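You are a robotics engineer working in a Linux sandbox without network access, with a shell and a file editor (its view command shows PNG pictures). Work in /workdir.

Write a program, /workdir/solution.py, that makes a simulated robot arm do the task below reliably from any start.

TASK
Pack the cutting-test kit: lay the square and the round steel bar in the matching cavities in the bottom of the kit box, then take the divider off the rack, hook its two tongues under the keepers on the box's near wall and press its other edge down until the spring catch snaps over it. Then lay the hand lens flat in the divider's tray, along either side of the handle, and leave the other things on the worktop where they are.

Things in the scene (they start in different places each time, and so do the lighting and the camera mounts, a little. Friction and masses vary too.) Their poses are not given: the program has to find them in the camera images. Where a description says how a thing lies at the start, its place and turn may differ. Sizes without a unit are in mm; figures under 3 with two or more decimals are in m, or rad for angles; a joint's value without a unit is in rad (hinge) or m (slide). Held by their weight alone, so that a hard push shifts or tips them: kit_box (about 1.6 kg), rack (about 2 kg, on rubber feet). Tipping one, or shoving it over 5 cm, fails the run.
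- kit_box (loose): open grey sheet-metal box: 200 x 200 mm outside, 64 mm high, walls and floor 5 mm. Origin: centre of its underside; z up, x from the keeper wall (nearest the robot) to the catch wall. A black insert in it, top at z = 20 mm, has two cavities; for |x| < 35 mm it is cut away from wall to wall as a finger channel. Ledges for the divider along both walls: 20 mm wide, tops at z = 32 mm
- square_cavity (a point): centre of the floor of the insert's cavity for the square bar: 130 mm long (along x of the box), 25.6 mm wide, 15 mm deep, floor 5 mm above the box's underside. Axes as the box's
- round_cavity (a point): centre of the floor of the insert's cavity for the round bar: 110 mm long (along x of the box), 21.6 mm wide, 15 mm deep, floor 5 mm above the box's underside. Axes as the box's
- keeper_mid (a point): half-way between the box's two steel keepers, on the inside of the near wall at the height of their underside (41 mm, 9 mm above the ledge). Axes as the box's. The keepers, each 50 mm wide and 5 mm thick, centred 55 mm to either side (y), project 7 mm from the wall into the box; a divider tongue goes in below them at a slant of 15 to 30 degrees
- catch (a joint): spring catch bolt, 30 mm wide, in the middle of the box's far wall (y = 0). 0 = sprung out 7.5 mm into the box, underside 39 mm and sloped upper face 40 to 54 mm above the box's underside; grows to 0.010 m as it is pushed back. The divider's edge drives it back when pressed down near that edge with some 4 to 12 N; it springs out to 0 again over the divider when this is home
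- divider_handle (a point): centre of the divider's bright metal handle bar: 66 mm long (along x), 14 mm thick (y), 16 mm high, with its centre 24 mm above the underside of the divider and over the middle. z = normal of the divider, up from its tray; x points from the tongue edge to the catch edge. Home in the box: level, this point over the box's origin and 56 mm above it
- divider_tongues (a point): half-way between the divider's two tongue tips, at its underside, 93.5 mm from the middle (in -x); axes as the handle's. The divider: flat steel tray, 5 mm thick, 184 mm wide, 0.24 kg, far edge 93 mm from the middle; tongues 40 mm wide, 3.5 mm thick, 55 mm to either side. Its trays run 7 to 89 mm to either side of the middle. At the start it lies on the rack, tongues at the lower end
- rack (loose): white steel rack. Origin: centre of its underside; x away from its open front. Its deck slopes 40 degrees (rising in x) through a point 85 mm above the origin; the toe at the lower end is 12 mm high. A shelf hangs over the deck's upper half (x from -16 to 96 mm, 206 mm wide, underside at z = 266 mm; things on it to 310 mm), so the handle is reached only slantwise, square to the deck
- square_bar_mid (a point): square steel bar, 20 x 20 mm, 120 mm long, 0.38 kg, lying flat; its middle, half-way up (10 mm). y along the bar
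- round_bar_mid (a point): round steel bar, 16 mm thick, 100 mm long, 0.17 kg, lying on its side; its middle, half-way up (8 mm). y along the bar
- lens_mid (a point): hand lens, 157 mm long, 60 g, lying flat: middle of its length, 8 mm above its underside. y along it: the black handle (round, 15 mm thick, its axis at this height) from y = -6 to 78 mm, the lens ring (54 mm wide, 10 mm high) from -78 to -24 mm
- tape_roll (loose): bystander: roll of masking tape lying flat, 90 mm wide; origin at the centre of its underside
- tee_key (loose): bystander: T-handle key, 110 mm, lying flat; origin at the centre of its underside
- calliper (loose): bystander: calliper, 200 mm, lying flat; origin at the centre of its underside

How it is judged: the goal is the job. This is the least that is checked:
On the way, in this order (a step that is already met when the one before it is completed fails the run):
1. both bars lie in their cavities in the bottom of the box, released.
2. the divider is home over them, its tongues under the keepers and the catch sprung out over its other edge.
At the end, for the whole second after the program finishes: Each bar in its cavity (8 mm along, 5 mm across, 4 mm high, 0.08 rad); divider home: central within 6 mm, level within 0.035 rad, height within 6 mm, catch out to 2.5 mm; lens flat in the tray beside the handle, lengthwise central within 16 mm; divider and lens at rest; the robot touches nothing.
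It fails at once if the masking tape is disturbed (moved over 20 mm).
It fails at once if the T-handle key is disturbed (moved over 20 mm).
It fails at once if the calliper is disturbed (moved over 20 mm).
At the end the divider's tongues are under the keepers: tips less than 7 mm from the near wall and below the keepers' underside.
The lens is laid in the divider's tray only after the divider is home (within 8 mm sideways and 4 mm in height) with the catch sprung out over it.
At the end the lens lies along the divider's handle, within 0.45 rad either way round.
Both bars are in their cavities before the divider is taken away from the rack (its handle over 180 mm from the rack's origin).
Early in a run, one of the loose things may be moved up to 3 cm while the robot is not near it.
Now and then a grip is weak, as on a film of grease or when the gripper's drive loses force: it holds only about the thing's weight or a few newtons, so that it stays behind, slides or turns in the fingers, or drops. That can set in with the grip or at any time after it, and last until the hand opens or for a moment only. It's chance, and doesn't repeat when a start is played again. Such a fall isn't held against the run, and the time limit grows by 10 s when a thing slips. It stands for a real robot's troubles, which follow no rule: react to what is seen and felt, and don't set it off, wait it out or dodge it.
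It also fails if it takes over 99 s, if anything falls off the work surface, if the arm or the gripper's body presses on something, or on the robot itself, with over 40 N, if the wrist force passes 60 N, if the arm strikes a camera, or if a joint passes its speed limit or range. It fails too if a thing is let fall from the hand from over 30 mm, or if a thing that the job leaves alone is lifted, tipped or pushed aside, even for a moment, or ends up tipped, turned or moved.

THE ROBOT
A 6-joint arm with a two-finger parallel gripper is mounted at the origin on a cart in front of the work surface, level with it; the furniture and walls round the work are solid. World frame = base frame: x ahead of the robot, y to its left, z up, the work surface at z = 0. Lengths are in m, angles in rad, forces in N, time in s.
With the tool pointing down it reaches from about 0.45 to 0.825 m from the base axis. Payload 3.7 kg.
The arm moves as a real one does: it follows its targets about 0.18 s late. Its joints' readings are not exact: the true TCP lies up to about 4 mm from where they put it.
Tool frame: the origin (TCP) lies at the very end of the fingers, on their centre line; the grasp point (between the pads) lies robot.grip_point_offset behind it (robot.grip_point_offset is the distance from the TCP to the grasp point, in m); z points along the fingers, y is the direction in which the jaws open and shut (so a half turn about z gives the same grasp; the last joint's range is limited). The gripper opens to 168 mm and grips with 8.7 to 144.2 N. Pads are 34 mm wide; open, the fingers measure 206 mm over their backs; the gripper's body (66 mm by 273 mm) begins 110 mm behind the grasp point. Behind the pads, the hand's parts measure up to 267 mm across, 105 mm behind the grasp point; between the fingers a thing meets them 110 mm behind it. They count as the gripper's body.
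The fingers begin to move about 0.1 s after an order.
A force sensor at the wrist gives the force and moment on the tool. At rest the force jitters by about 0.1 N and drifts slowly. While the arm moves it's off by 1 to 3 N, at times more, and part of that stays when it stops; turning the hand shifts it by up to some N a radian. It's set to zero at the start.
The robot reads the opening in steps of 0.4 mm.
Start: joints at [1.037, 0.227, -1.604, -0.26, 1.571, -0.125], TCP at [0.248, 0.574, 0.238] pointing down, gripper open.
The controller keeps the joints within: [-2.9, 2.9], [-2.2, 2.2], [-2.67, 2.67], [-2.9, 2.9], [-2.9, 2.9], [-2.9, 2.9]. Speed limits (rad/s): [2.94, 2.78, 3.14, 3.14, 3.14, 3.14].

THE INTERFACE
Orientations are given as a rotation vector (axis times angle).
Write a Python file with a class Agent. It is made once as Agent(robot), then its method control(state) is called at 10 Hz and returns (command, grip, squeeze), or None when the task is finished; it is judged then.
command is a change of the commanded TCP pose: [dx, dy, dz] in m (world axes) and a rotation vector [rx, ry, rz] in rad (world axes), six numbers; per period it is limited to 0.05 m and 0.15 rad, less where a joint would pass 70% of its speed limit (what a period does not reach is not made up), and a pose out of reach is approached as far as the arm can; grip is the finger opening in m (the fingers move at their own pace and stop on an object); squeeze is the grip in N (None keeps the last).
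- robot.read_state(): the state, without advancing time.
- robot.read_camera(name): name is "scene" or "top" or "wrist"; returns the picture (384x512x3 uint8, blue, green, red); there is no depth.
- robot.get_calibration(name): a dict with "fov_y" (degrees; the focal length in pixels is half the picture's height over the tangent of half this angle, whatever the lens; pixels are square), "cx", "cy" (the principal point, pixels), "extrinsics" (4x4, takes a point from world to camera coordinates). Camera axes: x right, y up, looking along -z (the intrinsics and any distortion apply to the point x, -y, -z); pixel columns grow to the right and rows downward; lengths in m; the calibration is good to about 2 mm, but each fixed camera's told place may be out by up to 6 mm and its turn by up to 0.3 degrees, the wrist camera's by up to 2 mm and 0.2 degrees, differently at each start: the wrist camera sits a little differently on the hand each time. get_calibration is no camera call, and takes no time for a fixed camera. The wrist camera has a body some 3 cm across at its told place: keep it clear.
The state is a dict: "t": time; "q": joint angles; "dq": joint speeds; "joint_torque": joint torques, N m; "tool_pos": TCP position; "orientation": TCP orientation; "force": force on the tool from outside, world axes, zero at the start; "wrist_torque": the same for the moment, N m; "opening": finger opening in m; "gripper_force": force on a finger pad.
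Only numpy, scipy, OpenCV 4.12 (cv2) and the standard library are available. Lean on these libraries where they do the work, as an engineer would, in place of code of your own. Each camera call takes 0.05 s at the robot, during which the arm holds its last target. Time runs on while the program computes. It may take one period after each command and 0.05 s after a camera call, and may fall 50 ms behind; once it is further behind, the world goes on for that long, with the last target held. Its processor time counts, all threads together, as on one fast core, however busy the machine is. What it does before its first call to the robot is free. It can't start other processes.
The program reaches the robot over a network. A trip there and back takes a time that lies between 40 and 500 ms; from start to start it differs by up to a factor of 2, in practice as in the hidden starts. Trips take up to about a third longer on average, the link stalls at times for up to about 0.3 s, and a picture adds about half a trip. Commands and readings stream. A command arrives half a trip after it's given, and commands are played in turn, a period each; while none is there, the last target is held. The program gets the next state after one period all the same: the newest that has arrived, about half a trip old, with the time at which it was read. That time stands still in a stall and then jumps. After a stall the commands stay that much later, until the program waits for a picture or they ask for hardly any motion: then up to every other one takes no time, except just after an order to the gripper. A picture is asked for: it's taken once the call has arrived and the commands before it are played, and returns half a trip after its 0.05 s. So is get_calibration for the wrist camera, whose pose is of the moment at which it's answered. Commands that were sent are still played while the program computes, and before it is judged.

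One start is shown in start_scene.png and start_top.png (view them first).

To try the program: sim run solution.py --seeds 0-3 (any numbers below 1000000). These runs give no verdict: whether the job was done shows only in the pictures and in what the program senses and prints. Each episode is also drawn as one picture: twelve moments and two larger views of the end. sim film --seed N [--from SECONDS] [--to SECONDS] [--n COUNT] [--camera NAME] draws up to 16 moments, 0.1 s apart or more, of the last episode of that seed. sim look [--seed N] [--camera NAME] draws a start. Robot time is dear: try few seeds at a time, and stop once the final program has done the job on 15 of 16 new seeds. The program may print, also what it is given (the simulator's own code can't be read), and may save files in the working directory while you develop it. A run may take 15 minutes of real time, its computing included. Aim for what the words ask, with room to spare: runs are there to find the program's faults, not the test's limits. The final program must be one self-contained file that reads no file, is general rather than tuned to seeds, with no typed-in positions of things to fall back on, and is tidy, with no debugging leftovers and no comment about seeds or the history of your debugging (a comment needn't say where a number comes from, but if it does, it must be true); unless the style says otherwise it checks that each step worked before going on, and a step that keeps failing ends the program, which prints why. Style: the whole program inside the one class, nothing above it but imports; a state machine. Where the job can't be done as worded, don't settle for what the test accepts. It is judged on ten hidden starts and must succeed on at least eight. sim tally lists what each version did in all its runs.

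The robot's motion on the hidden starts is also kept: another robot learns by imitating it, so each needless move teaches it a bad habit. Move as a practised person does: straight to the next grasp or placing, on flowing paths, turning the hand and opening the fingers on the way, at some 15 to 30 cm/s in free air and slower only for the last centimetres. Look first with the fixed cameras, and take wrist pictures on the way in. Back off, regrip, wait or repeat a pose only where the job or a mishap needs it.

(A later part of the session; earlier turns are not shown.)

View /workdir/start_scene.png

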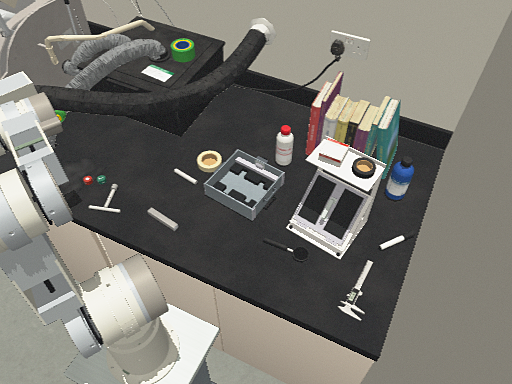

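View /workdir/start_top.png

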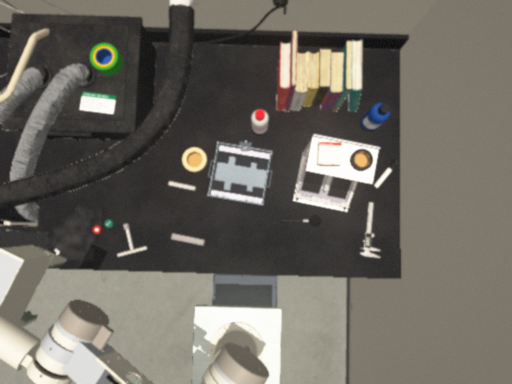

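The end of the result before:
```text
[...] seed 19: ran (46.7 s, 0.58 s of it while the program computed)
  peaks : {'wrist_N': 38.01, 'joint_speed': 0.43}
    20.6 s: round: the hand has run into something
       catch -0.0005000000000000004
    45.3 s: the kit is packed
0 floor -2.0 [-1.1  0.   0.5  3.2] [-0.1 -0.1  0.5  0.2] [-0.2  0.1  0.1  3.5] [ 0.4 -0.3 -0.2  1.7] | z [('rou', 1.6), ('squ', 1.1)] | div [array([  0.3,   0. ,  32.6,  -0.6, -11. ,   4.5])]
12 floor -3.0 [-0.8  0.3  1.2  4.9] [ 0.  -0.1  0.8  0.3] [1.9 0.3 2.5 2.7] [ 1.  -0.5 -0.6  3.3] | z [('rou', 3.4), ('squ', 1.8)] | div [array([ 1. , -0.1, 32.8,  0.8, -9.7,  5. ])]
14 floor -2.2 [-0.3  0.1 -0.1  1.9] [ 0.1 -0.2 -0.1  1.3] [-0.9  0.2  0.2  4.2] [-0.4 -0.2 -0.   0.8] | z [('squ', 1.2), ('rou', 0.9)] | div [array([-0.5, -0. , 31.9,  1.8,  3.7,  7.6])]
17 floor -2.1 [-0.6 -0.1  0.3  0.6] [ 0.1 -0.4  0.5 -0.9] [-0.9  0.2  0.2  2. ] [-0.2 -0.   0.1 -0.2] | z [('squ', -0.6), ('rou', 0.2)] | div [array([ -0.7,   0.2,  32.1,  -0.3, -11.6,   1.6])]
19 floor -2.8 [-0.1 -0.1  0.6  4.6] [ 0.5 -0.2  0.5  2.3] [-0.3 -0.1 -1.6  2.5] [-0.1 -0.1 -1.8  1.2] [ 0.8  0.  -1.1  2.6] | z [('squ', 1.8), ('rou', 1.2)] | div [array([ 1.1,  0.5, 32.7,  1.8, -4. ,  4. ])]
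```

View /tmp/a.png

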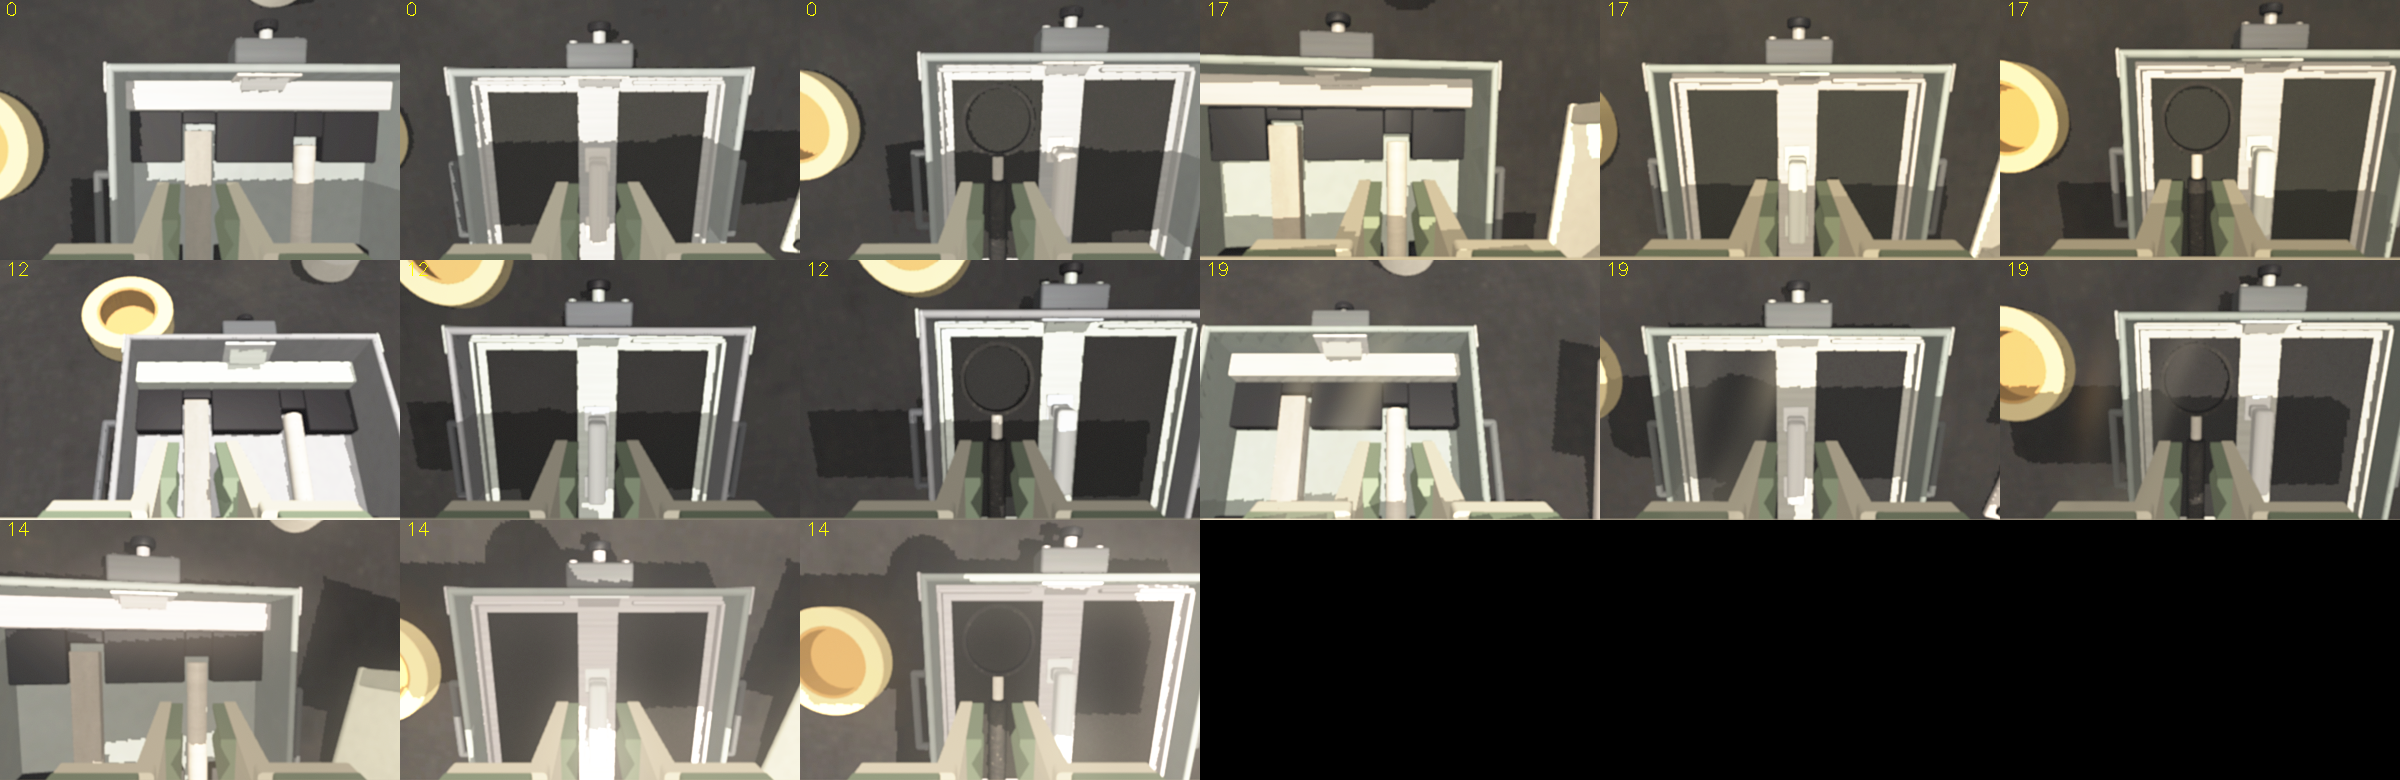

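```bash
cd /workdir && cut -c1-190 runs/s19/out.txt | sed -n 1,60p; python3 rv.py 19 12 25; python3 rv.py 19
```

View /tmp/a.png

```text
ran (46.7 s, 0.58 s of it while the program computed)
  peaks (forces smoothed over 0.04 s; joint_speed as a share of its limit): {'wrist_N': 38.01, 'joint_speed': 0.43}
  printed:
    DIR runs/220143875_2749
    0.0 approach ['square'] [ 0.2496  0.5712  0.2368  1.1657 -0.0001  0.0001] cpu 0.48
    3.5 aim ['square'] [0.4376 0.2652 0.0758 1.6869 0.15   0.    ] cpu 0.00
       fit 3 ['square'] 1.00 [0.4322 0.2606 0.0091 1.6824 0.     0.    ] d [ 0.0001  0.0009  0.0001 -0.0045  0.      0.    ]
       fit 3 ['square'] 0.63 [0.4358 0.2282 0.009  1.6801 0.     0.    ] d [ 0.      0.0011  0.     -0.0068  0.      0.    ]
    5.1 close ['square'] [0.4317 0.2651 0.0056 1.6824 0.15   0.    ] cpu 0.00
       fit 4 ['rack'] 0.89 [ 0.5615 -0.276   0.     -0.3685  0.      0.    ] d [-0.      0.0002  0.     -0.0003  0.      0.    ]
       fit 4 ['box'] 0.99 [ 0.6112  0.0317  0.     -0.1308  0.      0.    ] d [-0.     -0.0001  0.      0.0002  0.      0.    ]
    5.7 carry ['square'] [0.4317 0.2647 0.0085 1.6824 0.15   0.    ] cpu 0.09
    8.3 lay ['square'] [ 0.6212  0.0729  0.0955 -0.131   0.15    0.    ] cpu 0.00
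       fit 5 ['square'] 0.89 [ 0.6156  0.0748  0.0997 -0.1196  0.0014 -0.    ] d [-0.0003 -0.      0.     -0.0002  0.0001  0.    ]
       fit 5 ['box'] 0.96 [ 0.6036  0.0238 -0.0021 -0.1263  0.      0.    ] d [ 0.0009  0.001  -0.0012  0.0047  0.      0.    ]
       fit 5 ['box'] 0.46 [ 0.6085  0.0631 -0.0014 -0.1283  0.      0.    ] d [ 0.0007  0.0032 -0.0004  0.0028  0.      0.    ]
       fit 6 ['box'] 0.97 [ 0.6041  0.0236 -0.0023 -0.1286  0.      0.    ] d [ 0.0005 -0.0001 -0.0002 -0.0022  0.      0.    ]
       fit 6 ['square'] 0.84 [0.6084 0.0652 0.0127 3.0098 0.     0.    ] d [ 0.001   0.0001 -0.     -0.0032  0.      0.    ]
    10.4 approach ['round'] [ 0.6133  0.0649  0.0134 -0.1263  0.15    0.    ] cpu 0.15
    13.5 aim ['round'] [0.6084 0.2182 0.069  1.9921 0.65   0.    ] cpu 0.00
       fit 7 ['round'] 1.00 [0.5546 0.2556 0.0065 1.9943 0.     0.    ] d [ 0.0008  0.0012  0.     -0.0478  0.      0.    ]
       fit 7 ['round'] 0.51 [0.5426 0.2823 0.0065 1.9929 0.     0.    ] d [ 0.     -0.0012  0.     -0.0492  0.      0.    ]
    15.3 close ['round'] [0.5513 0.2629 0.0104 1.9943 0.55   0.    ] cpu 0.00
       fit 8 ['rack'] 0.89 [ 0.5613 -0.2762  0.     -0.3666  0.      0.    ] d [-0.      0.      0.      0.0015  0.      0.    ]
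       fit 8 ['box'] 0.87 [ 0.6112  0.0318  0.     -0.1303  0.      0.    ] d [-0.     -0.      0.      0.0007  0.      0.    ]
    16.0 carry ['round'] [0.5518 0.2619 0.0131 1.9943 0.55   0.    ] cpu 0.15
    18.8 lay ['round'] [ 0.6066 -0.0191  0.0986 -0.1286  0.55   -0.    ] cpu 0.00
       fit 9 ['round'] 0.40 [ 0.5987 -0.0173  0.0956 -0.1182  0.0017 -0.    ] d [-0.     -0.0002 -0.     -0.0004 -0.0002 -0.    ]
       fit 9 ['round'] 0.23 [ 0.5852 -0.0157  0.0873 -0.118   0.002  -0.    ] d [ 0.     -0.0001  0.0001 -0.0002  0.0001  0.    ]
       fit 9 ['round'] 0.33 [ 0.592  -0.0166  0.0914 -0.1183  0.0019 -0.    ] d [-0.     -0.0003  0.     -0.0004  0.      0.    ]
       fit 9 ['round'] 0.81 [ 0.6108 -0.0185  0.1002 -0.1182  0.0023 -0.    ] d [ 0.0053  0.      0.0004 -0.0003  0.0004 -0.    ]
       fit 9 ['round'] 0.83 [ 0.6097 -0.0184  0.1035 -0.118   0.0015 -0.    ] d [-0.0026  0.     -0.0005 -0.0002 -0.0004  0.    ]
       fit 9 ['box'] 0.90 [ 0.6033  0.0238 -0.0044 -0.1284  0.      0.    ] d [ 0.0017  0.0002 -0.0028  0.0002  0.      0.    ]
       fit 9 ['box'] 0.55 [ 0.6088  0.0509 -0.0051 -0.1282  0.      0.    ] d [ 0.0012 -0.0023 -0.0036  0.0004  0.      0.    ]
    20.6 s: round: the hand has run into something
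    20.6 carry ['round'] [ 0.596  -0.0171  0.0259 -0.1283  0.5573 -0.0004] cpu 0.00
    21.5 lay ['round'] [ 0.595  -0.0175  0.0887 -0.1282  0.5504 -0.    ] cpu 0.00
       fit 10 ['round'] 0.17 [ 0.5982 -0.0171  0.0914 -0.1284  0.0018 -0.0007] d [-0.      0.0005  0.      0.0003  0.     -0.    ]
       fit 10 ['round'] 0.85 [ 0.5858 -0.0157  0.0833 -0.1283  0.002  -0.0007] d [ 0.0012  0.0002  0.0002  0.0003  0.0002 -0.    ]
       fit 10 ['round'] 0.85 [ 0.5848 -0.0154  0.0867 -0.1282  0.0015 -0.0007] d [-0.0067  0.0004 -0.0005  0.0004 -0.0003  0.    ]
       fit 10 ['round'] 0.61 [ 0.6083 -0.0182  0.0959 -0.1284  0.0021 -0.0007] d [0.0033 0.0006 0.0003 0.0003 0.0003 0.    ]
       fit 10 ['round'] 0.61 [ 0.607  -0.018   0.0991 -0.1283  0.0013 -0.0007] d [-0.0048  0.0007 -0.0007  0.0003 -0.0005  0.    ]
       fit 10 ['box'] 0.96 [ 0.6036  0.0237 -0.0046 -0.1297  0.      0.    ] d [ 0.0003 -0.0001 -0.0024 -0.0014  0.      0.    ]
       fit 10 ['box'] 0.39 [ 0.5983 -0.0167 -0.0046 -0.1272  0.      0.    ] d [ 0.0002 -0.0033 -0.0024  0.0012  0.      0.    ]
       fit 11 ['box'] 1.00 [ 0.6044  0.0238 -0.0039 -0.1283  0.      0.    ] d [0.0008 0.0002 0.0007 0.0015 0.     0.    ]
       fit 11 ['round'] 0.82 [ 0.6004 -0.0175  0.0091  3.0147  0.      0.    ] d [-0.0013 -0.0005  0.      0.0013  0.      0.    ]
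    23.7 approach ['divider'] [ 0.6075 -0.0194  0.0166 -0.1299  0.5502 -0.    ] cpu 0.02
    26.0 aim ['divider'] [ 0.5029 -0.2652  0.1429 -0.3681  0.6981  0.    ] cpu 0.00
       fit 12 ['divider'] 1.00 [ 0.5548 -0.2813  0.0812 -0.3522  0.6958 -0.0002] d [-0.0007 -0.0013  0.0003  0.0122 -0.0023  0.01  ]
       fit 12 ['divider'] 0.75 [ 0.5833 -0.2918  0.1063 -0.3522  0.7002 -0.0003] d [-0.0012 -0.0008  0.0001  0.0121  0.0021  0.01  ]
       fit 12 ['shelf'] 0.81 [ 0.5552 -0.285  -0.0021 -0.3524  0.      0.    ] d [-0.0012 -0.0033  0.0006 -0.0001  0.      0.    ]
    27.5 close ['divider'] [ 0.5472 -0.2785  0.0907 -0.3522  0.6958 -0.0002] cpu 0.00
       fit 13 ['box'] 0.97 [ 0.6112  0.0324  0.     -0.1302  0.      0.    ] d [-0.0001  0.0006  0.      0.0008  0.      0.    ]
    28.0 carry ['divider'] [ 0.5455 -0.2779  0.093  -0.3522  0.6958 -0.0002] cpu 0.13
    30.2 hook ['divider'] [ 0.6075  0.0234  0.1169 -0.1283  0.3142 -0.    ] cpu 0.00
       fit 14 ['divider'] 1.00 [ 0.611   0.0208  0.1056 -0.1305  0.3168  0.0012] d [-0.      0.     -0.0007  0.0001 -0.0008  0.0014]
       fit 15 ['divider'] 1.00 [ 0.6017  0.0241  0.0578 -0.1282  0.2966  0.0003] d [ 0.     -0.      0.0001  0.     -0.0007  0.001 ]
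    32.0 press ['divider'] [ 0.5975  0.0247  0.068  -0.1283  0.2814 -0.0015] cpu 0.01
       fit 16 ['rim'] 1.00 [ 0.6037  0.0238 -0.0028 -0.1309  0.      0.    ] d [-0.0008 -0.      0.0011 -0.0026  0.      0.    ]
       fit 16 ['divider'] 1.00 [ 0.6048  0.0242  0.0299 -0.1291 -0.004   0.004 ] d [ 0.0011  0.0005  0.0007  0.0018 -0.004   0.004 ]
12.16 approach [0.6128 0.1055 0.0975 0.4146 0.2788] cmd [0.6103 0.1439 0.091  0.4032] o46.0/46 g0.0 F [0.4 0.6 0.4] [-0.29  0.65 -0.01]
12.26 approach [0.6124 0.1131 0.0968 0.5163 0.3018] cmd [0.61   0.1525 0.0899 0.4308] o46.0/46 g0.0 F [ 0.1  0.2 -1.5] [-0.38  0.71  0.  ]
12.36 approach [0.6117 0.1211 0.0954 0.6278 0.3261] cmd [0.6097 0.1611 0.0884 0.4586] o46.0/46 g0.0 F [-0.3  0.9 -1. ] [-0.5   0.72  0.  ]
12.46 approach [0.6111 0.1294 0.0942 0.7436 0.3524] cmd [0.6095 0.1696 0.0864 0.4865] o46.0/46 g0.0 F [-0.7 -0.   0.7] [-0.62  0.7   0.  ]
12.56 approach [0.61   0.1379 0.0927 0.8605 0.3782] cmd [0.6093 0.1781 0.0841 0.5146] o46.0/46 g0.0 F [ 0.5  0.5 -0.7] [-0.76  0.71  0.01]
12.66 approach [0.6098 0.1464 0.0917 0.9784 0.4053] cmd [0.609  0.1865 0.0813 0.5428] o46.0/46 g0.0 F [-1.1 -0.4 -0.6] [-0.89  0.62  0.01]
12.77 approach [0.6096 0.1555 0.0904 1.1063 0.4348] cmd [0.6089 0.1949 0.0782 0.571 ] o46.0/46 g0.0 F [-0.4 -0.2 -0.1] [-1.02  0.55  0.01]
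12.86 approach [0.6094 0.1632 0.089  1.2144 0.4599] cmd [0.6087 0.2025 0.0752 0.5968] o46.0/46 g0.0 F [ 0.3 -0.7 -0.3] [-1.13  0.45  0.01]
12.96 approach [0.6094 0.1716 0.087  1.3323 0.4874] cmd [0.6086 0.2082 0.0729 0.6162] o46.0/46 g0.0 F [-0.2 -0.1 -0.3] [-1.25  0.33  0.02]
13.07 approach [0.6095 0.1806 0.0846 1.4598 0.5175] cmd [0.6085 0.2121 0.0714 0.6295] o46.0/46 g0.0 F [0.1 1.3 0.5] [-1.27  0.19  0.03]
13.16 approach [0.6098 0.1875 0.0822 1.5662 0.5428] cmd [0.6085 0.2148 0.0704 0.6384] o46.0/46 g0.0 F [ 1.4  1.1 -0.6] [-1.44  0.01  0.01]
13.25 approach [0.6101 0.1945 0.0797 1.6685 0.5675] cmd [0.6084 0.2166 0.0697 0.6444] o46.0/46 g0.0 F [-0.5  0.1  0.6] [-1.47 -0.17 -0.01]
13.35 approach [0.6102 0.2017 0.077  1.7661 0.5918] cmd [0.6084 0.2177 0.0692 0.6482] o46.0/46 g0.0 F [-0.2  1.3 -0.5] [-1.48 -0.34 -0.02]
13.46 approach [0.6099 0.2079 0.0746 1.8482 0.6128] cmd [0.6084 0.2182 0.069  0.65  ] o46.0/46 g0.0 F [ 0.3  0.  -0.1] [-1.49 -0.47 -0.02]
13.49 aim [0.6097 0.2094 0.0739 1.8683 0.6181] cmd [0.6084 0.2182 0.069  0.65  ] o46.0/46 g0.0 F [ 0.7  0.2 -0.3] [-1.5  -0.51 -0.04]
13.66 aim [0.6091 0.2149 0.072  1.9408 0.6372] cmd [0.606  0.2194 0.068  0.6451] o46.0/26 g0.0 F [ 0.   0.2 -0. ] [-1.5  -0.6  -0.02]
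14.07 aim [0.6085 0.2183 0.07   1.9908 0.6509] cmd [0.5992 0.2227 0.0651 0.6307] o46.0/26 g0.0 F [-0.1  0.5 -0.3] [-1.51 -0.68  0.  ]
14.18 aim [0.6084 0.2183 0.0699 1.9916 0.6506] cmd [0.5883 0.2281 0.0604 0.6076] o46.0/26 g0.0 F [-0.   0.1 -0.2] [-1.53 -0.7  -0.  ]
14.27 aim [0.6077 0.2187 0.069  1.9929 0.6478] cmd [0.5769 0.234  0.055  0.5839] o37.4/26 g0.0 F [ 1.6 -0.  -0.2] [-1.52 -0.78 -0.06]
14.37 aim [0.6033 0.2205 0.0662 1.9911 0.639 ] cmd [0.5667 0.2405 0.0475 0.5644] o27.7/26 g0.0 F [ 0.2 -1.5 -0.1] [-1.56 -0.76 -0.05]
14.46 aim [0.5961 0.224  0.0631 1.9913 0.6242] cmd [0.5593 0.2473 0.0378 0.5526] o26.2/26 g0.0 F [ 0.6 -0.5 -0.2] [-1.5  -0.71 -0.03]
14.57 aim [0.5846 0.2303 0.0585 1.9933 0.6005] cmd [0.5561 0.2524 0.0293 0.55  ] o26.2/26 g0.0 F [-0.4  0.5 -0.3] [-1.4  -0.61  0.01]
14.68 aim [0.5751 0.2364 0.0534 1.9954 0.5805] cmd [0.5546 0.2557 0.0233 0.55  ] o26.2/26 g0.0 F [0.1 0.9 0.6] [-1.33 -0.57  0.01]
14.78 aim [0.5665 0.243  0.0461 1.9967 0.565 ] cmd [0.5535 0.258  0.0192 0.55  ] o26.2/26 g0.0 F [-1.   0.2  1.3] [-1.3  -0.53  0.04]
14.79 aim [0.5653 0.2441 0.0447 1.9969 0.5631] cmd [0.5528 0.2596 0.0164 0.55  ] o26.2/26 g0.0 F [-1.4  0.6  0.9] [-1.3  -0.51  0.05]
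14.95 aim [0.5574 0.2526 0.0322 1.9976 0.5535] cmd [0.5522 0.261  0.0139 0.55  ] o26.2/26 g0.0 F [-0.7  1.9  0.2] [-1.24 -0.56 -0.  ]
15.07 aim [0.5547 0.2554 0.0255 1.9955 0.5523] cmd [0.5516 0.2622 0.0116 0.55  ] o26.2/26 g0.0 F [-0.4  0.5 -0.3] [-1.31 -0.57  0.03]
15.17 aim [0.5548 0.2566 0.0226 1.995  0.5508] cmd [0.5513 0.2629 0.0104 0.55  ] o26.2/26 g0.0 F [ 0.1  0.3 -0.2] [-1.3  -0.6  -0.01]
15.28 close [0.554  0.2582 0.0192 1.9946 0.55  ] cmd [0.5513 0.2629 0.0104 0.55  ] o26.2/26 g0.0 F [-0.2  0.2  0.2] [-1.3  -0.58  0.01]
15.30 close [0.5537 0.2585 0.0184 1.9945 0.5499] cmd [0.5513 0.2629 0.0104 0.55  ] o26.2/0 g0.0 F [-0.3  0.1 -0.1] [-1.3  -0.6  -0.01]
15.30 close [0.5537 0.2585 0.0184 1.9945 0.5499] cmd [0.5513 0.2629 0.0104 0.55  ] o26.2/0 g0.0 F [-0.3  0.1 -0.1] [-1.3  -0.6  -0.01]
15.89 close [0.5516 0.263  0.0112 1.9944 0.5509] cmd [0.5513 0.2629 0.0104 0.55  ] o15.7/0 g18.0 F [-0.3  0.1  0.1] [-1.33 -0.56  0.01]
16.02 carry [0.5516 0.263  0.0111 1.9944 0.5509] cmd [0.5518 0.2619 0.0131 0.55  ] o15.7/0 g18.0 F [-0.6 -0.6  1.5] [-1.28 -0.35  0.11]
16.11 carry [0.5517 0.263  0.0111 1.9944 0.551 ] cmd [0.5531 0.2589 0.0211 0.55  ] o15.7/0 g18.0 F [-0.6 -0.7  2.5] [-1.24 -0.32  0.11]
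16.22 carry [0.5517 0.2631 0.0111 1.9944 0.5511] cmd [0.5554 0.2539 0.0345 0.55  ] o15.7/0 g18.0 F [-0.6 -1.   3. ] [-1.23 -0.34  0.09]
16.32 carry [0.5512 0.2631 0.0112 1.9935 0.5518] cmd [0.5585 0.245  0.0496 0.5476] o15.7/0 g18.0 F [0.8 0.2 0.5] [-1.21 -0.79 -0.12]
16.41 carry [0.5493 0.2623 0.0127 1.9914 0.554 ] cmd [0.5619 0.2335 0.0623 0.5428] o15.7/0 g18.0 F [-1.7  1.  -3.9] [-1.53 -0.65  0.03]
16.51 carry [0.5508 0.2594 0.0207 1.9914 0.5538] cmd [0.5651 0.2221 0.0724 0.5374] o15.7/0 g18.0 F [ 0.2 -0.  -3.5] [-1.55 -0.69  0.02]
16.62 carry [0.5561 0.2531 0.0362 1.978  0.55  ] cmd [0.568  0.211  0.0809 0.5318] o15.7/0 g18.0 F [ 1.3  1.6 -2.9] [-1.37 -0.71 -0.06]
16.73 carry [0.5613 0.2434 0.0526 1.9237 0.5445] cmd [0.5708 0.1996 0.0882 0.527 ] o15.7/0 g18.0 F [ 0.7  0.7 -1.6] [-1.44 -0.6  -0.05]
16.81 carry [0.5641 0.2343 0.0631 1.8579 0.5402] cmd [0.5735 0.1874 0.0938 0.5242] o15.7/0 g18.0 F [-0.6 -0.1 -1.5] [-1.5  -0.47 -0.03]
16.92 carry [0.5675 0.2219 0.0743 1.7555 0.5341] cmd [0.576  0.1745 0.0978 0.5233] o15.7/0 g18.0 F [ 0.   0.1 -2.2] [-1.57 -0.31 -0.02]
17.02 carry [0.5704 0.2105 0.0829 1.6531 0.529 ] cmd [0.5783 0.1609 0.1002 0.5244] o15.7/0 g18.0 F [-0.5 -0.2 -2.9] [-1.57 -0.13 -0.  ]
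17.12 carry [0.5731 0.199  0.0901 1.5477 0.5255] cmd [0.5805 0.1468 0.101  0.5272] o15.7/0 g18.0 F [-1.4 -0.8 -1.7] [-1.57  0.04 -0.01]
17.23 carry [0.576  0.1861 0.0964 1.4322 0.5244] cmd [0.5825 0.1322 0.1004 0.5318] o15.7/0 g18.0 F [ 0.2  0.  -0.8] [-1.53  0.22 -0.  ]
17.32 carry [0.5784 0.1742 0.1    1.3342 0.5241] cmd [0.5844 0.1172 0.0984 0.5378] o15.7/0 g18.0 F [-0.8 -0.7 -3.6] [-1.49  0.38 -0.  ]
17.37 carry [0.5796 0.1675 0.1014 1.2809 0.5245] cmd [0.5863 0.1023 0.0965 0.5434] o15.7/0 g18.0 F [-1.   0.4 -4. ] [-1.52  0.49 -0.  ]
17.52 carry [0.5834 0.1464 0.1043 1.1233 0.5295] cmd [0.5882 0.0876 0.0951 0.5479] o15.7/0 g18.0 F [-0.4 -1.2 -2.4] [-1.4   0.71  0.  ]
17.62 carry [0.5855 0.1318 0.1037 1.0191 0.5345] cmd [0.5903 0.0732 0.0942 0.5513] o15.7/0 g18.0 F [ 0.1 -0.7 -3.4] [-1.33  0.86 -0.01]
17.72 carry [0.5872 0.1169 0.1018 0.915  0.5397] cmd [0.5925 0.0589 0.0937 0.5536] o15.7/0 g18.0 F [-0.4 -0.6 -3.2] [-1.29  1.   -0.01]
17.82 carry [0.589  0.1007 0.0995 0.8018 0.5447] cmd [0.5948 0.045  0.0938 0.5547] o15.7/0 g18.0 F [ 0.2  0.2 -2.1] [-1.2   1.19 -0.  ]
17.92 carry [0.5906 0.0872 0.0978 0.7057 0.5482] cmd [0.5972 0.0313 0.0944 0.5547] o15.7/0 g18.0 F [-1.2  0.6 -2.1] [-1.08  1.29 -0.  ]
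18.02 carry [0.5924 0.0728 0.0965 0.6003 0.5511] cmd [0.5997 0.0179 0.0955 0.5535] o15.7/0 g18.0 F [ 0.5  0.3 -1.1] [-0.95  1.41 -0.02]
18.11 carry [0.5942 0.0598 0.0958 0.5031 0.5527] cmd [0.602  0.0058 0.0965 0.5524] o15.7/0 g18.0 F [ 0.5 -0.3 -2.9] [-0.8   1.49 -0.02]
18.22 carry [0.5965 0.0443 0.0955 0.3867 0.5534] cmd [ 0.6037 -0.0033  0.0972  0.5515] o15.7/0 g18.0 F [-0.4 -0.9 -2.1] [-0.65  1.59 -0.  ]
18.32 carry [0.598  0.0304 0.0953 0.2782 0.5517] cmd [ 0.6048 -0.0095  0.0978  0.5509] o15.7/0 g18.0 F [-0.6 -0.3 -2. ] [-0.49  1.67 -0.02]
18.39 carry [0.5994 0.0207 0.0957 0.1999 0.5508] cmd [ 0.6056 -0.0137  0.0981  0.5505] o15.7/0 g18.0 F [ 0.7  0.1 -2.5] [-0.37  1.68 -0.02]
18.52 carry [0.6022 0.0066 0.0973 0.0849 0.5513] cmd [ 0.6061 -0.0165  0.0984  0.5502] o15.7/0 g18.0 F [ 0.8 -1.4 -1.7] [-0.18  1.65 -0.03]
18.60 carry [ 0.6037 -0.0007  0.0984  0.0243  0.552 ] cmd [ 0.6065 -0.0183  0.0985  0.5501] o15.7/0 g18.0 F [ 0.7 -0.9 -1.5] [-0.07  1.67 -0.03]
18.71 carry [ 0.6052 -0.008   0.0995 -0.0349  0.553 ] cmd [ 0.6066 -0.0191  0.0986  0.55  ] o15.7/0 g18.0 F [ 0.1 -0.3 -1.4] [ 0.04  1.68 -0.03]
18.80 lay [ 0.6063 -0.0124  0.1007 -0.0704  0.5547] cmd [ 0.6066 -0.0191  0.0986  0.55  ] o15.7/0 g18.0 F [ 0.2  0.2 -1.5] [ 0.1   1.64 -0.01]
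18.92 lay [ 0.6069 -0.0162  0.101  -0.1011  0.5548] cmd [ 0.6053 -0.0189  0.0961  0.55  ] o15.7/0 g18.0 F [ 0.1  0.5 -1.8] [ 0.14  1.64 -0.03]
19.24 lay [ 0.6068 -0.0189  0.0993 -0.1273  0.5514] cmd [ 0.6014 -0.0184  0.0888  0.5502] o15.7/0 g18.0 F [ 0.5  0.2 -2.2] [ 0.22  1.66 -0.02]
19.35 lay [ 0.6067 -0.019   0.099  -0.1282  0.5509] cmd [ 0.5968 -0.0177  0.0767  0.5503] o15.7/0 g18.0 F [ 0.2  0.3 -1.7] [ 0.21  1.65 -0.01]
19.45 lay [ 0.6066 -0.019   0.0985 -0.1284  0.5526] cmd [ 0.5951 -0.0175  0.0634  0.5504] o15.7/0 g18.0 F [ 0.1  0.3 -1.4] [ 0.23  1.63 -0.01]
19.55 lay [ 0.6055 -0.0188  0.0962 -0.1283  0.556 ] cmd [ 0.595  -0.0175  0.0499  0.5504] o15.7/0 g18.0 F [ 1.8  0.1 -0.6] [ 0.2   1.53 -0.01]
19.65 lay [ 0.6021 -0.0182  0.0886 -0.1283  0.5565] cmd [ 0.595  -0.0175  0.0367  0.5504] o15.7/0 g18.0 F [ 0.2 -0.3 -1.1] [ 0.21  1.59 -0.  ]
19.74 lay [ 0.5983 -0.0175  0.077  -0.1284  0.5532] cmd [ 0.595  -0.0175  0.0269  0.5504] o15.7/0 g18.0 F [ 0.3 -1.4 -1. ] [0.23 1.71 0.01]
19.85 lay [ 0.5956 -0.0171  0.0617 -0.1285  0.5494] cmd [ 0.595  -0.0175  0.0203  0.5504] o15.7/0 g18.0 F [ 0.4 -1.5 -1.3] [0.22 1.69 0.  ]
19.95 lay [ 0.5947 -0.0169  0.048  -0.1285  0.5481] cmd [ 0.595  -0.0175  0.0158  0.5504] o15.7/0 g18.0 F [ 0.7 -0.8 -2.1] [0.22 1.66 0.  ]
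20.01 lay [ 0.5943 -0.0168  0.0403 -0.1285  0.547 ] cmd [ 0.595  -0.0175  0.0126  0.5504] o15.7/0 g18.0 F [ 0.5 -1.1 -1.3] [0.23 1.69 0.01]
20.15 lay [ 0.5939 -0.0168  0.0259 -0.1286  0.5468] cmd [ 0.595  -0.0175  0.0097  0.5504] o15.7/0 g18.0 F [ 3.7 -0.   3.9] [ 0.1   0.64 -0.01]
20.25 lay [ 0.596  -0.0171  0.0233 -0.1283  0.5573] cmd [ 0.596  -0.0171  0.0233  0.5573] o15.7/0 g18.0 F [-4.4  1.5 35.3] [-0.24 -2.09  0.03]
20.35 lay [ 0.5976 -0.0174  0.0212 -0.1281  0.5634] cmd [ 0.596  -0.0171  0.0233  0.5573] o15.7/0 g18.0 F [-6.4  1.1 37.8] [-0.28 -2.31  0.01]
20.45 lay [ 0.5977 -0.0174  0.0182 -0.1281  0.564 ] cmd [ 0.596  -0.0171  0.0233  0.5573] o15.7/0 g18.0 F [-4.3  1.  36.8] [-0.33 -2.59 -0.  ]
20.54 lay [ 0.5972 -0.0173  0.0179 -0.1282  0.5614] cmd [ 0.596  -0.0171  0.0233  0.5573] o15.7/0 g18.0 F [ 5.7 -0.6 11.2] [-0.21 -1.5  -0.02]
20.63 carry [ 0.5958 -0.017   0.0193 -0.1282  0.5558] cmd [ 0.596  -0.0171  0.0259  0.5573] o15.7/0 g18.0 F [-0.8  0.2 -2.4] [ 0.23  1.75 -0.  ]
20.74 carry [ 0.5962 -0.017   0.0228 -0.1282  0.5586] cmd [ 0.596  -0.0171  0.0337  0.5573] o15.7/0 g18.0 F [ 0.  -0.6 -1.3] [0.21 1.62 0.  ]
20.86 carry [ 0.5961 -0.017   0.0232 -0.1283  0.5581] cmd [ 0.596  -0.0171  0.0467  0.5573] o15.7/0 g18.0 F [ 0.3  0.2 -1.7] [ 0.23  1.67 -0.01]
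20.93 carry [ 0.5957 -0.0169  0.0232 -0.1283  0.5566] cmd [ 0.596  -0.0171  0.0615  0.5569] o15.7/0 g18.0 F [ 0.6  0.1 -2.2] [ 0.22  1.71 -0.  ]
21.06 carry [ 0.595  -0.0168  0.0267 -0.1284  0.554 ] cmd [ 0.5957 -0.0172  0.0719  0.555 ] o15.7/0 g18.0 F [ 0.8 -0.5 -2.9] [0.24 1.74 0.  ]
21.13 carry [ 0.595  -0.0168  0.0325 -0.1284  0.5534] cmd [ 0.5954 -0.0173  0.079   0.553 ] o15.7/0 g18.0 F [ 0.9  0.  -2.9] [0.23 1.76 0.  ]
21.25 carry [ 0.5956 -0.0169  0.0469 -0.1284  0.5548] cmd [ 0.5952 -0.0174  0.0839  0.5517] o15.7/0 g18.0 F [ 0.1  0.1 -3.1] [0.23 1.7  0.  ]
21.35 carry [ 0.5964 -0.017   0.0613 -0.1283  0.558 ] cmd [ 0.595  -0.0174  0.0872  0.5508] o15.7/0 g18.0 F [ 0.  -1.7 -1.3] [ 0.23  1.62 -0.  ]
21.45 carry [ 0.5968 -0.0171  0.073  -0.1283  0.5597] cmd [ 0.595  -0.0175  0.0887  0.5504] o15.7/0 g18.0 F [-0.3 -1.  -1.4] [0.21 1.6  0.  ]
21.54 lay [ 0.5966 -0.0171  0.0802 -0.1283  0.559 ] cmd [ 0.595  -0.0175  0.0887  0.5504] o15.7/0 g18.0 F [-0.6  0.4 -1.2] [ 0.21  1.63 -0.  ]
21.64 lay [ 0.5962 -0.017   0.0851 -0.1283  0.5569] cmd [ 0.5977 -0.0179  0.0877  0.5503] o15.7/0 g18.0 F [ 0.7 -0.3 -1.2] [0.21 1.63 0.01]
21.98 lay [ 0.5948 -0.0172  0.0882 -0.1282  0.5504] cmd [ 0.6043 -0.0189  0.0842  0.5503] o15.7/0 g18.0 F [ 0.8 -0.6 -2.2] [ 0.21  1.65 -0.  ]
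22.09 lay [ 0.5947 -0.0173  0.0881 -0.1283  0.5498] cmd [ 0.6073 -0.0194  0.0733  0.5502] o15.7/0 g18.0 F [ 0.8 -0.3 -2.1] [0.2  1.63 0.  ]
22.19 lay [ 0.5954 -0.0174  0.0879 -0.1283  0.5493] cmd [ 0.6075 -0.0194  0.0596  0.5502] o15.7/0 g18.0 F [ 0.1 -0.6 -2.4] [0.23 1.77 0.  ]
22.28 lay [ 0.5994 -0.0181  0.088  -0.1283  0.5524] cmd [ 0.6075 -0.0194  0.046   0.5502] o15.7/0 g18.0 F [-0.1  0.7 -1.4] [ 0.22  1.65 -0.01]
22.38 lay [ 0.6043 -0.0189  0.0847 -0.1288  0.5552] cmd [ 0.6075 -0.0194  0.0357  0.5502] o15.7/0 g18.0 F [ 1.5 -0.5  0.2] [ 0.2   1.51 -0.  ]
22.48 lay [ 0.6072 -0.0194  0.075  -0.1295  0.5551] cmd [ 0.6075 -0.0194  0.0287  0.5502] o15.7/0 g18.0 F [ 1.2 -0.5 -0.2] [0.19 1.53 0.01]
22.58 lay [ 0.6076 -0.0195  0.0599 -0.1299  0.5513] cmd [ 0.6075 -0.0194  0.0239  0.5502] o15.7/0 g18.0 F [ 0.3  0.2 -1. ] [ 0.22  1.64 -0.  ]
22.69 lay [ 0.607  -0.0194  0.0448 -0.1301  0.5473] cmd [ 0.6075 -0.0194  0.0206  0.5502] o15.7/0 g18.0 F [ 1.  -0.5 -2.5] [0.21 1.7  0.01]
22.77 lay [ 0.6066 -0.0193  0.0364 -0.1302  0.5456] cmd [ 0.6075 -0.0194  0.0177  0.5502] o15.7/0 g18.0 F [ 1.   0.2 -2.9] [ 0.22  1.71 -0.01]
22.88 lay [ 0.6065 -0.0193  0.0276 -0.1303  0.5455] cmd [ 0.6075 -0.0194  0.015   0.5502] o15.7/0 g18.0 F [-0.   0.2 -2. ] [ 0.24  1.7  -0.  ]
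22.98 lay [ 0.607  -0.0194  0.0241 -0.1304  0.5479] cmd [ 0.6075 -0.0194  0.0136  0.5502] o15.7/0 g18.0 F [ 0.4  0.5 -1.5] [ 0.23  1.69 -0.01]
23.04 lay [ 0.6074 -0.0194  0.0225 -0.1302  0.5499] cmd [ 0.6075 -0.0194  0.0136  0.5502] o15.7/0 g18.0 F [ 0.3 -0.3 -2. ] [0.21 1.64 0.01]
23.17 lay [ 0.608  -0.0193  0.0196 -0.1299  0.5522] cmd [ 0.6075 -0.0194  0.0136  0.5502] o15.7/0 g18.0 F [ 0.7  0.4 -1.6] [ 0.22  1.65 -0.  ]
23.26 lay [ 0.6082 -0.0193  0.0176 -0.1298  0.5534] cmd [ 0.6075 -0.0194  0.0136  0.5502] o15.7/0 g18.0 F [-1.4 -0.2  4.6] [ 0.1   0.9  -0.01]
23.38 lay [ 0.6081 -0.0193  0.0156 -0.1298  0.5531] cmd [ 0.6075 -0.0194  0.0136  0.5502] o16.1/24 g18.0 F [-0.9  0.5  4.1] [ 0.11  0.9  -0.01]
23.46 lay [ 0.6079 -0.0192  0.015  -0.1298  0.5526] cmd [ 0.6075 -0.0194  0.0136  0.5502] o16.1/24 g18.0 F [-0.8 -0.1  4.5] [ 0.12  0.9  -0.01]
23.57 lay [ 0.608  -0.0192  0.0149 -0.1298  0.5528] cmd [ 0.6075 -0.0194  0.0136  0.5502] o16.1/24 g18.0 F [-1.   0.1  4.5] [ 0.12  0.83 -0.01]
23.68 approach [ 0.6079 -0.0192  0.0146 -0.1298  0.5523] cmd [ 0.6075 -0.0194  0.0166  0.5502] o20.6/24 g0.0 F [ 0.  -0.  -0.6] [0.21 1.48 0.01]
24.02 approach [ 0.6076 -0.0192  0.0141 -0.1299  0.5515] cmd [ 0.6075 -0.0194  0.0255  0.5502] o23.9/24 g0.0 F [ 0.4 -0.3  0. ] [ 0.2   1.42 -0.01]
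24.12 approach [ 0.6076 -0.0192  0.014  -0.1299  0.5511] cmd [ 0.6075 -0.0194  0.0405  0.5502] o23.9/24 g0.0 F [ 0.4 -0.3 -0.2] [0.2  1.45 0.01]
24.22 approach [ 0.6074 -0.0192  0.0146 -0.1299  0.5494] cmd [ 0.6075 -0.0194  0.0612  0.5502] o23.9/24 g0.0 F [ 0.2 -0.5 -1.2] [ 0.2   1.45 -0.  ]
24.31 approach [ 0.6068 -0.0191  0.0184 -0.13    0.5471] cmd [ 0.6074 -0.0197  0.0796  0.5504] o23.9/24 g0.0 F [ 0.7 -0.2 -2.3] [ 0.2   1.51 -0.01]
24.43 approach [ 0.607  -0.0191  0.0306 -0.13    0.5476] cmd [ 0.6049 -0.0256  0.0929  0.554 ] o23.9/24 g0.0 F [ 1.  -0.3 -0.9] [ 0.19  1.45 -0.01]
24.51 approach [ 0.6072 -0.0191  0.0426 -0.13    0.5473] cmd [ 0.5988 -0.0399  0.1027  0.5625] o23.9/44 g0.0 F [ 0.3  0.6 -2.3] [ 0.19  1.49 -0.01]
24.62 approach [ 0.6079 -0.0193  0.0642 -0.13    0.5502] cmd [ 0.5897 -0.0612  0.1086  0.5754] o23.9/44 g0.0 F [ 0.5  1.7 -1.1] [0.25 1.38 0.04]
24.72 approach [ 0.608  -0.0212  0.0819 -0.1316  0.5575] cmd [ 0.5799 -0.0843  0.1125  0.5893] o23.9/44 g0.0 F [ 2.1 -0.1 -0.4] [0.3  1.29 0.08]
24.82 approach [ 0.6053 -0.0284  0.0968 -0.1373  0.566 ] cmd [ 0.57   -0.1074  0.1164  0.6032] o30.3/44 g0.0 F [1.7 1.7 0.9] [0.36 1.31 0.11]
24.90 approach [ 0.6002 -0.0399  0.1048 -0.148   0.5726] cmd [ 0.5602 -0.1305  0.1203  0.6171] o40.8/44 g0.0 F [0.9 1.3 0.8] [0.36 1.36 0.09]
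```

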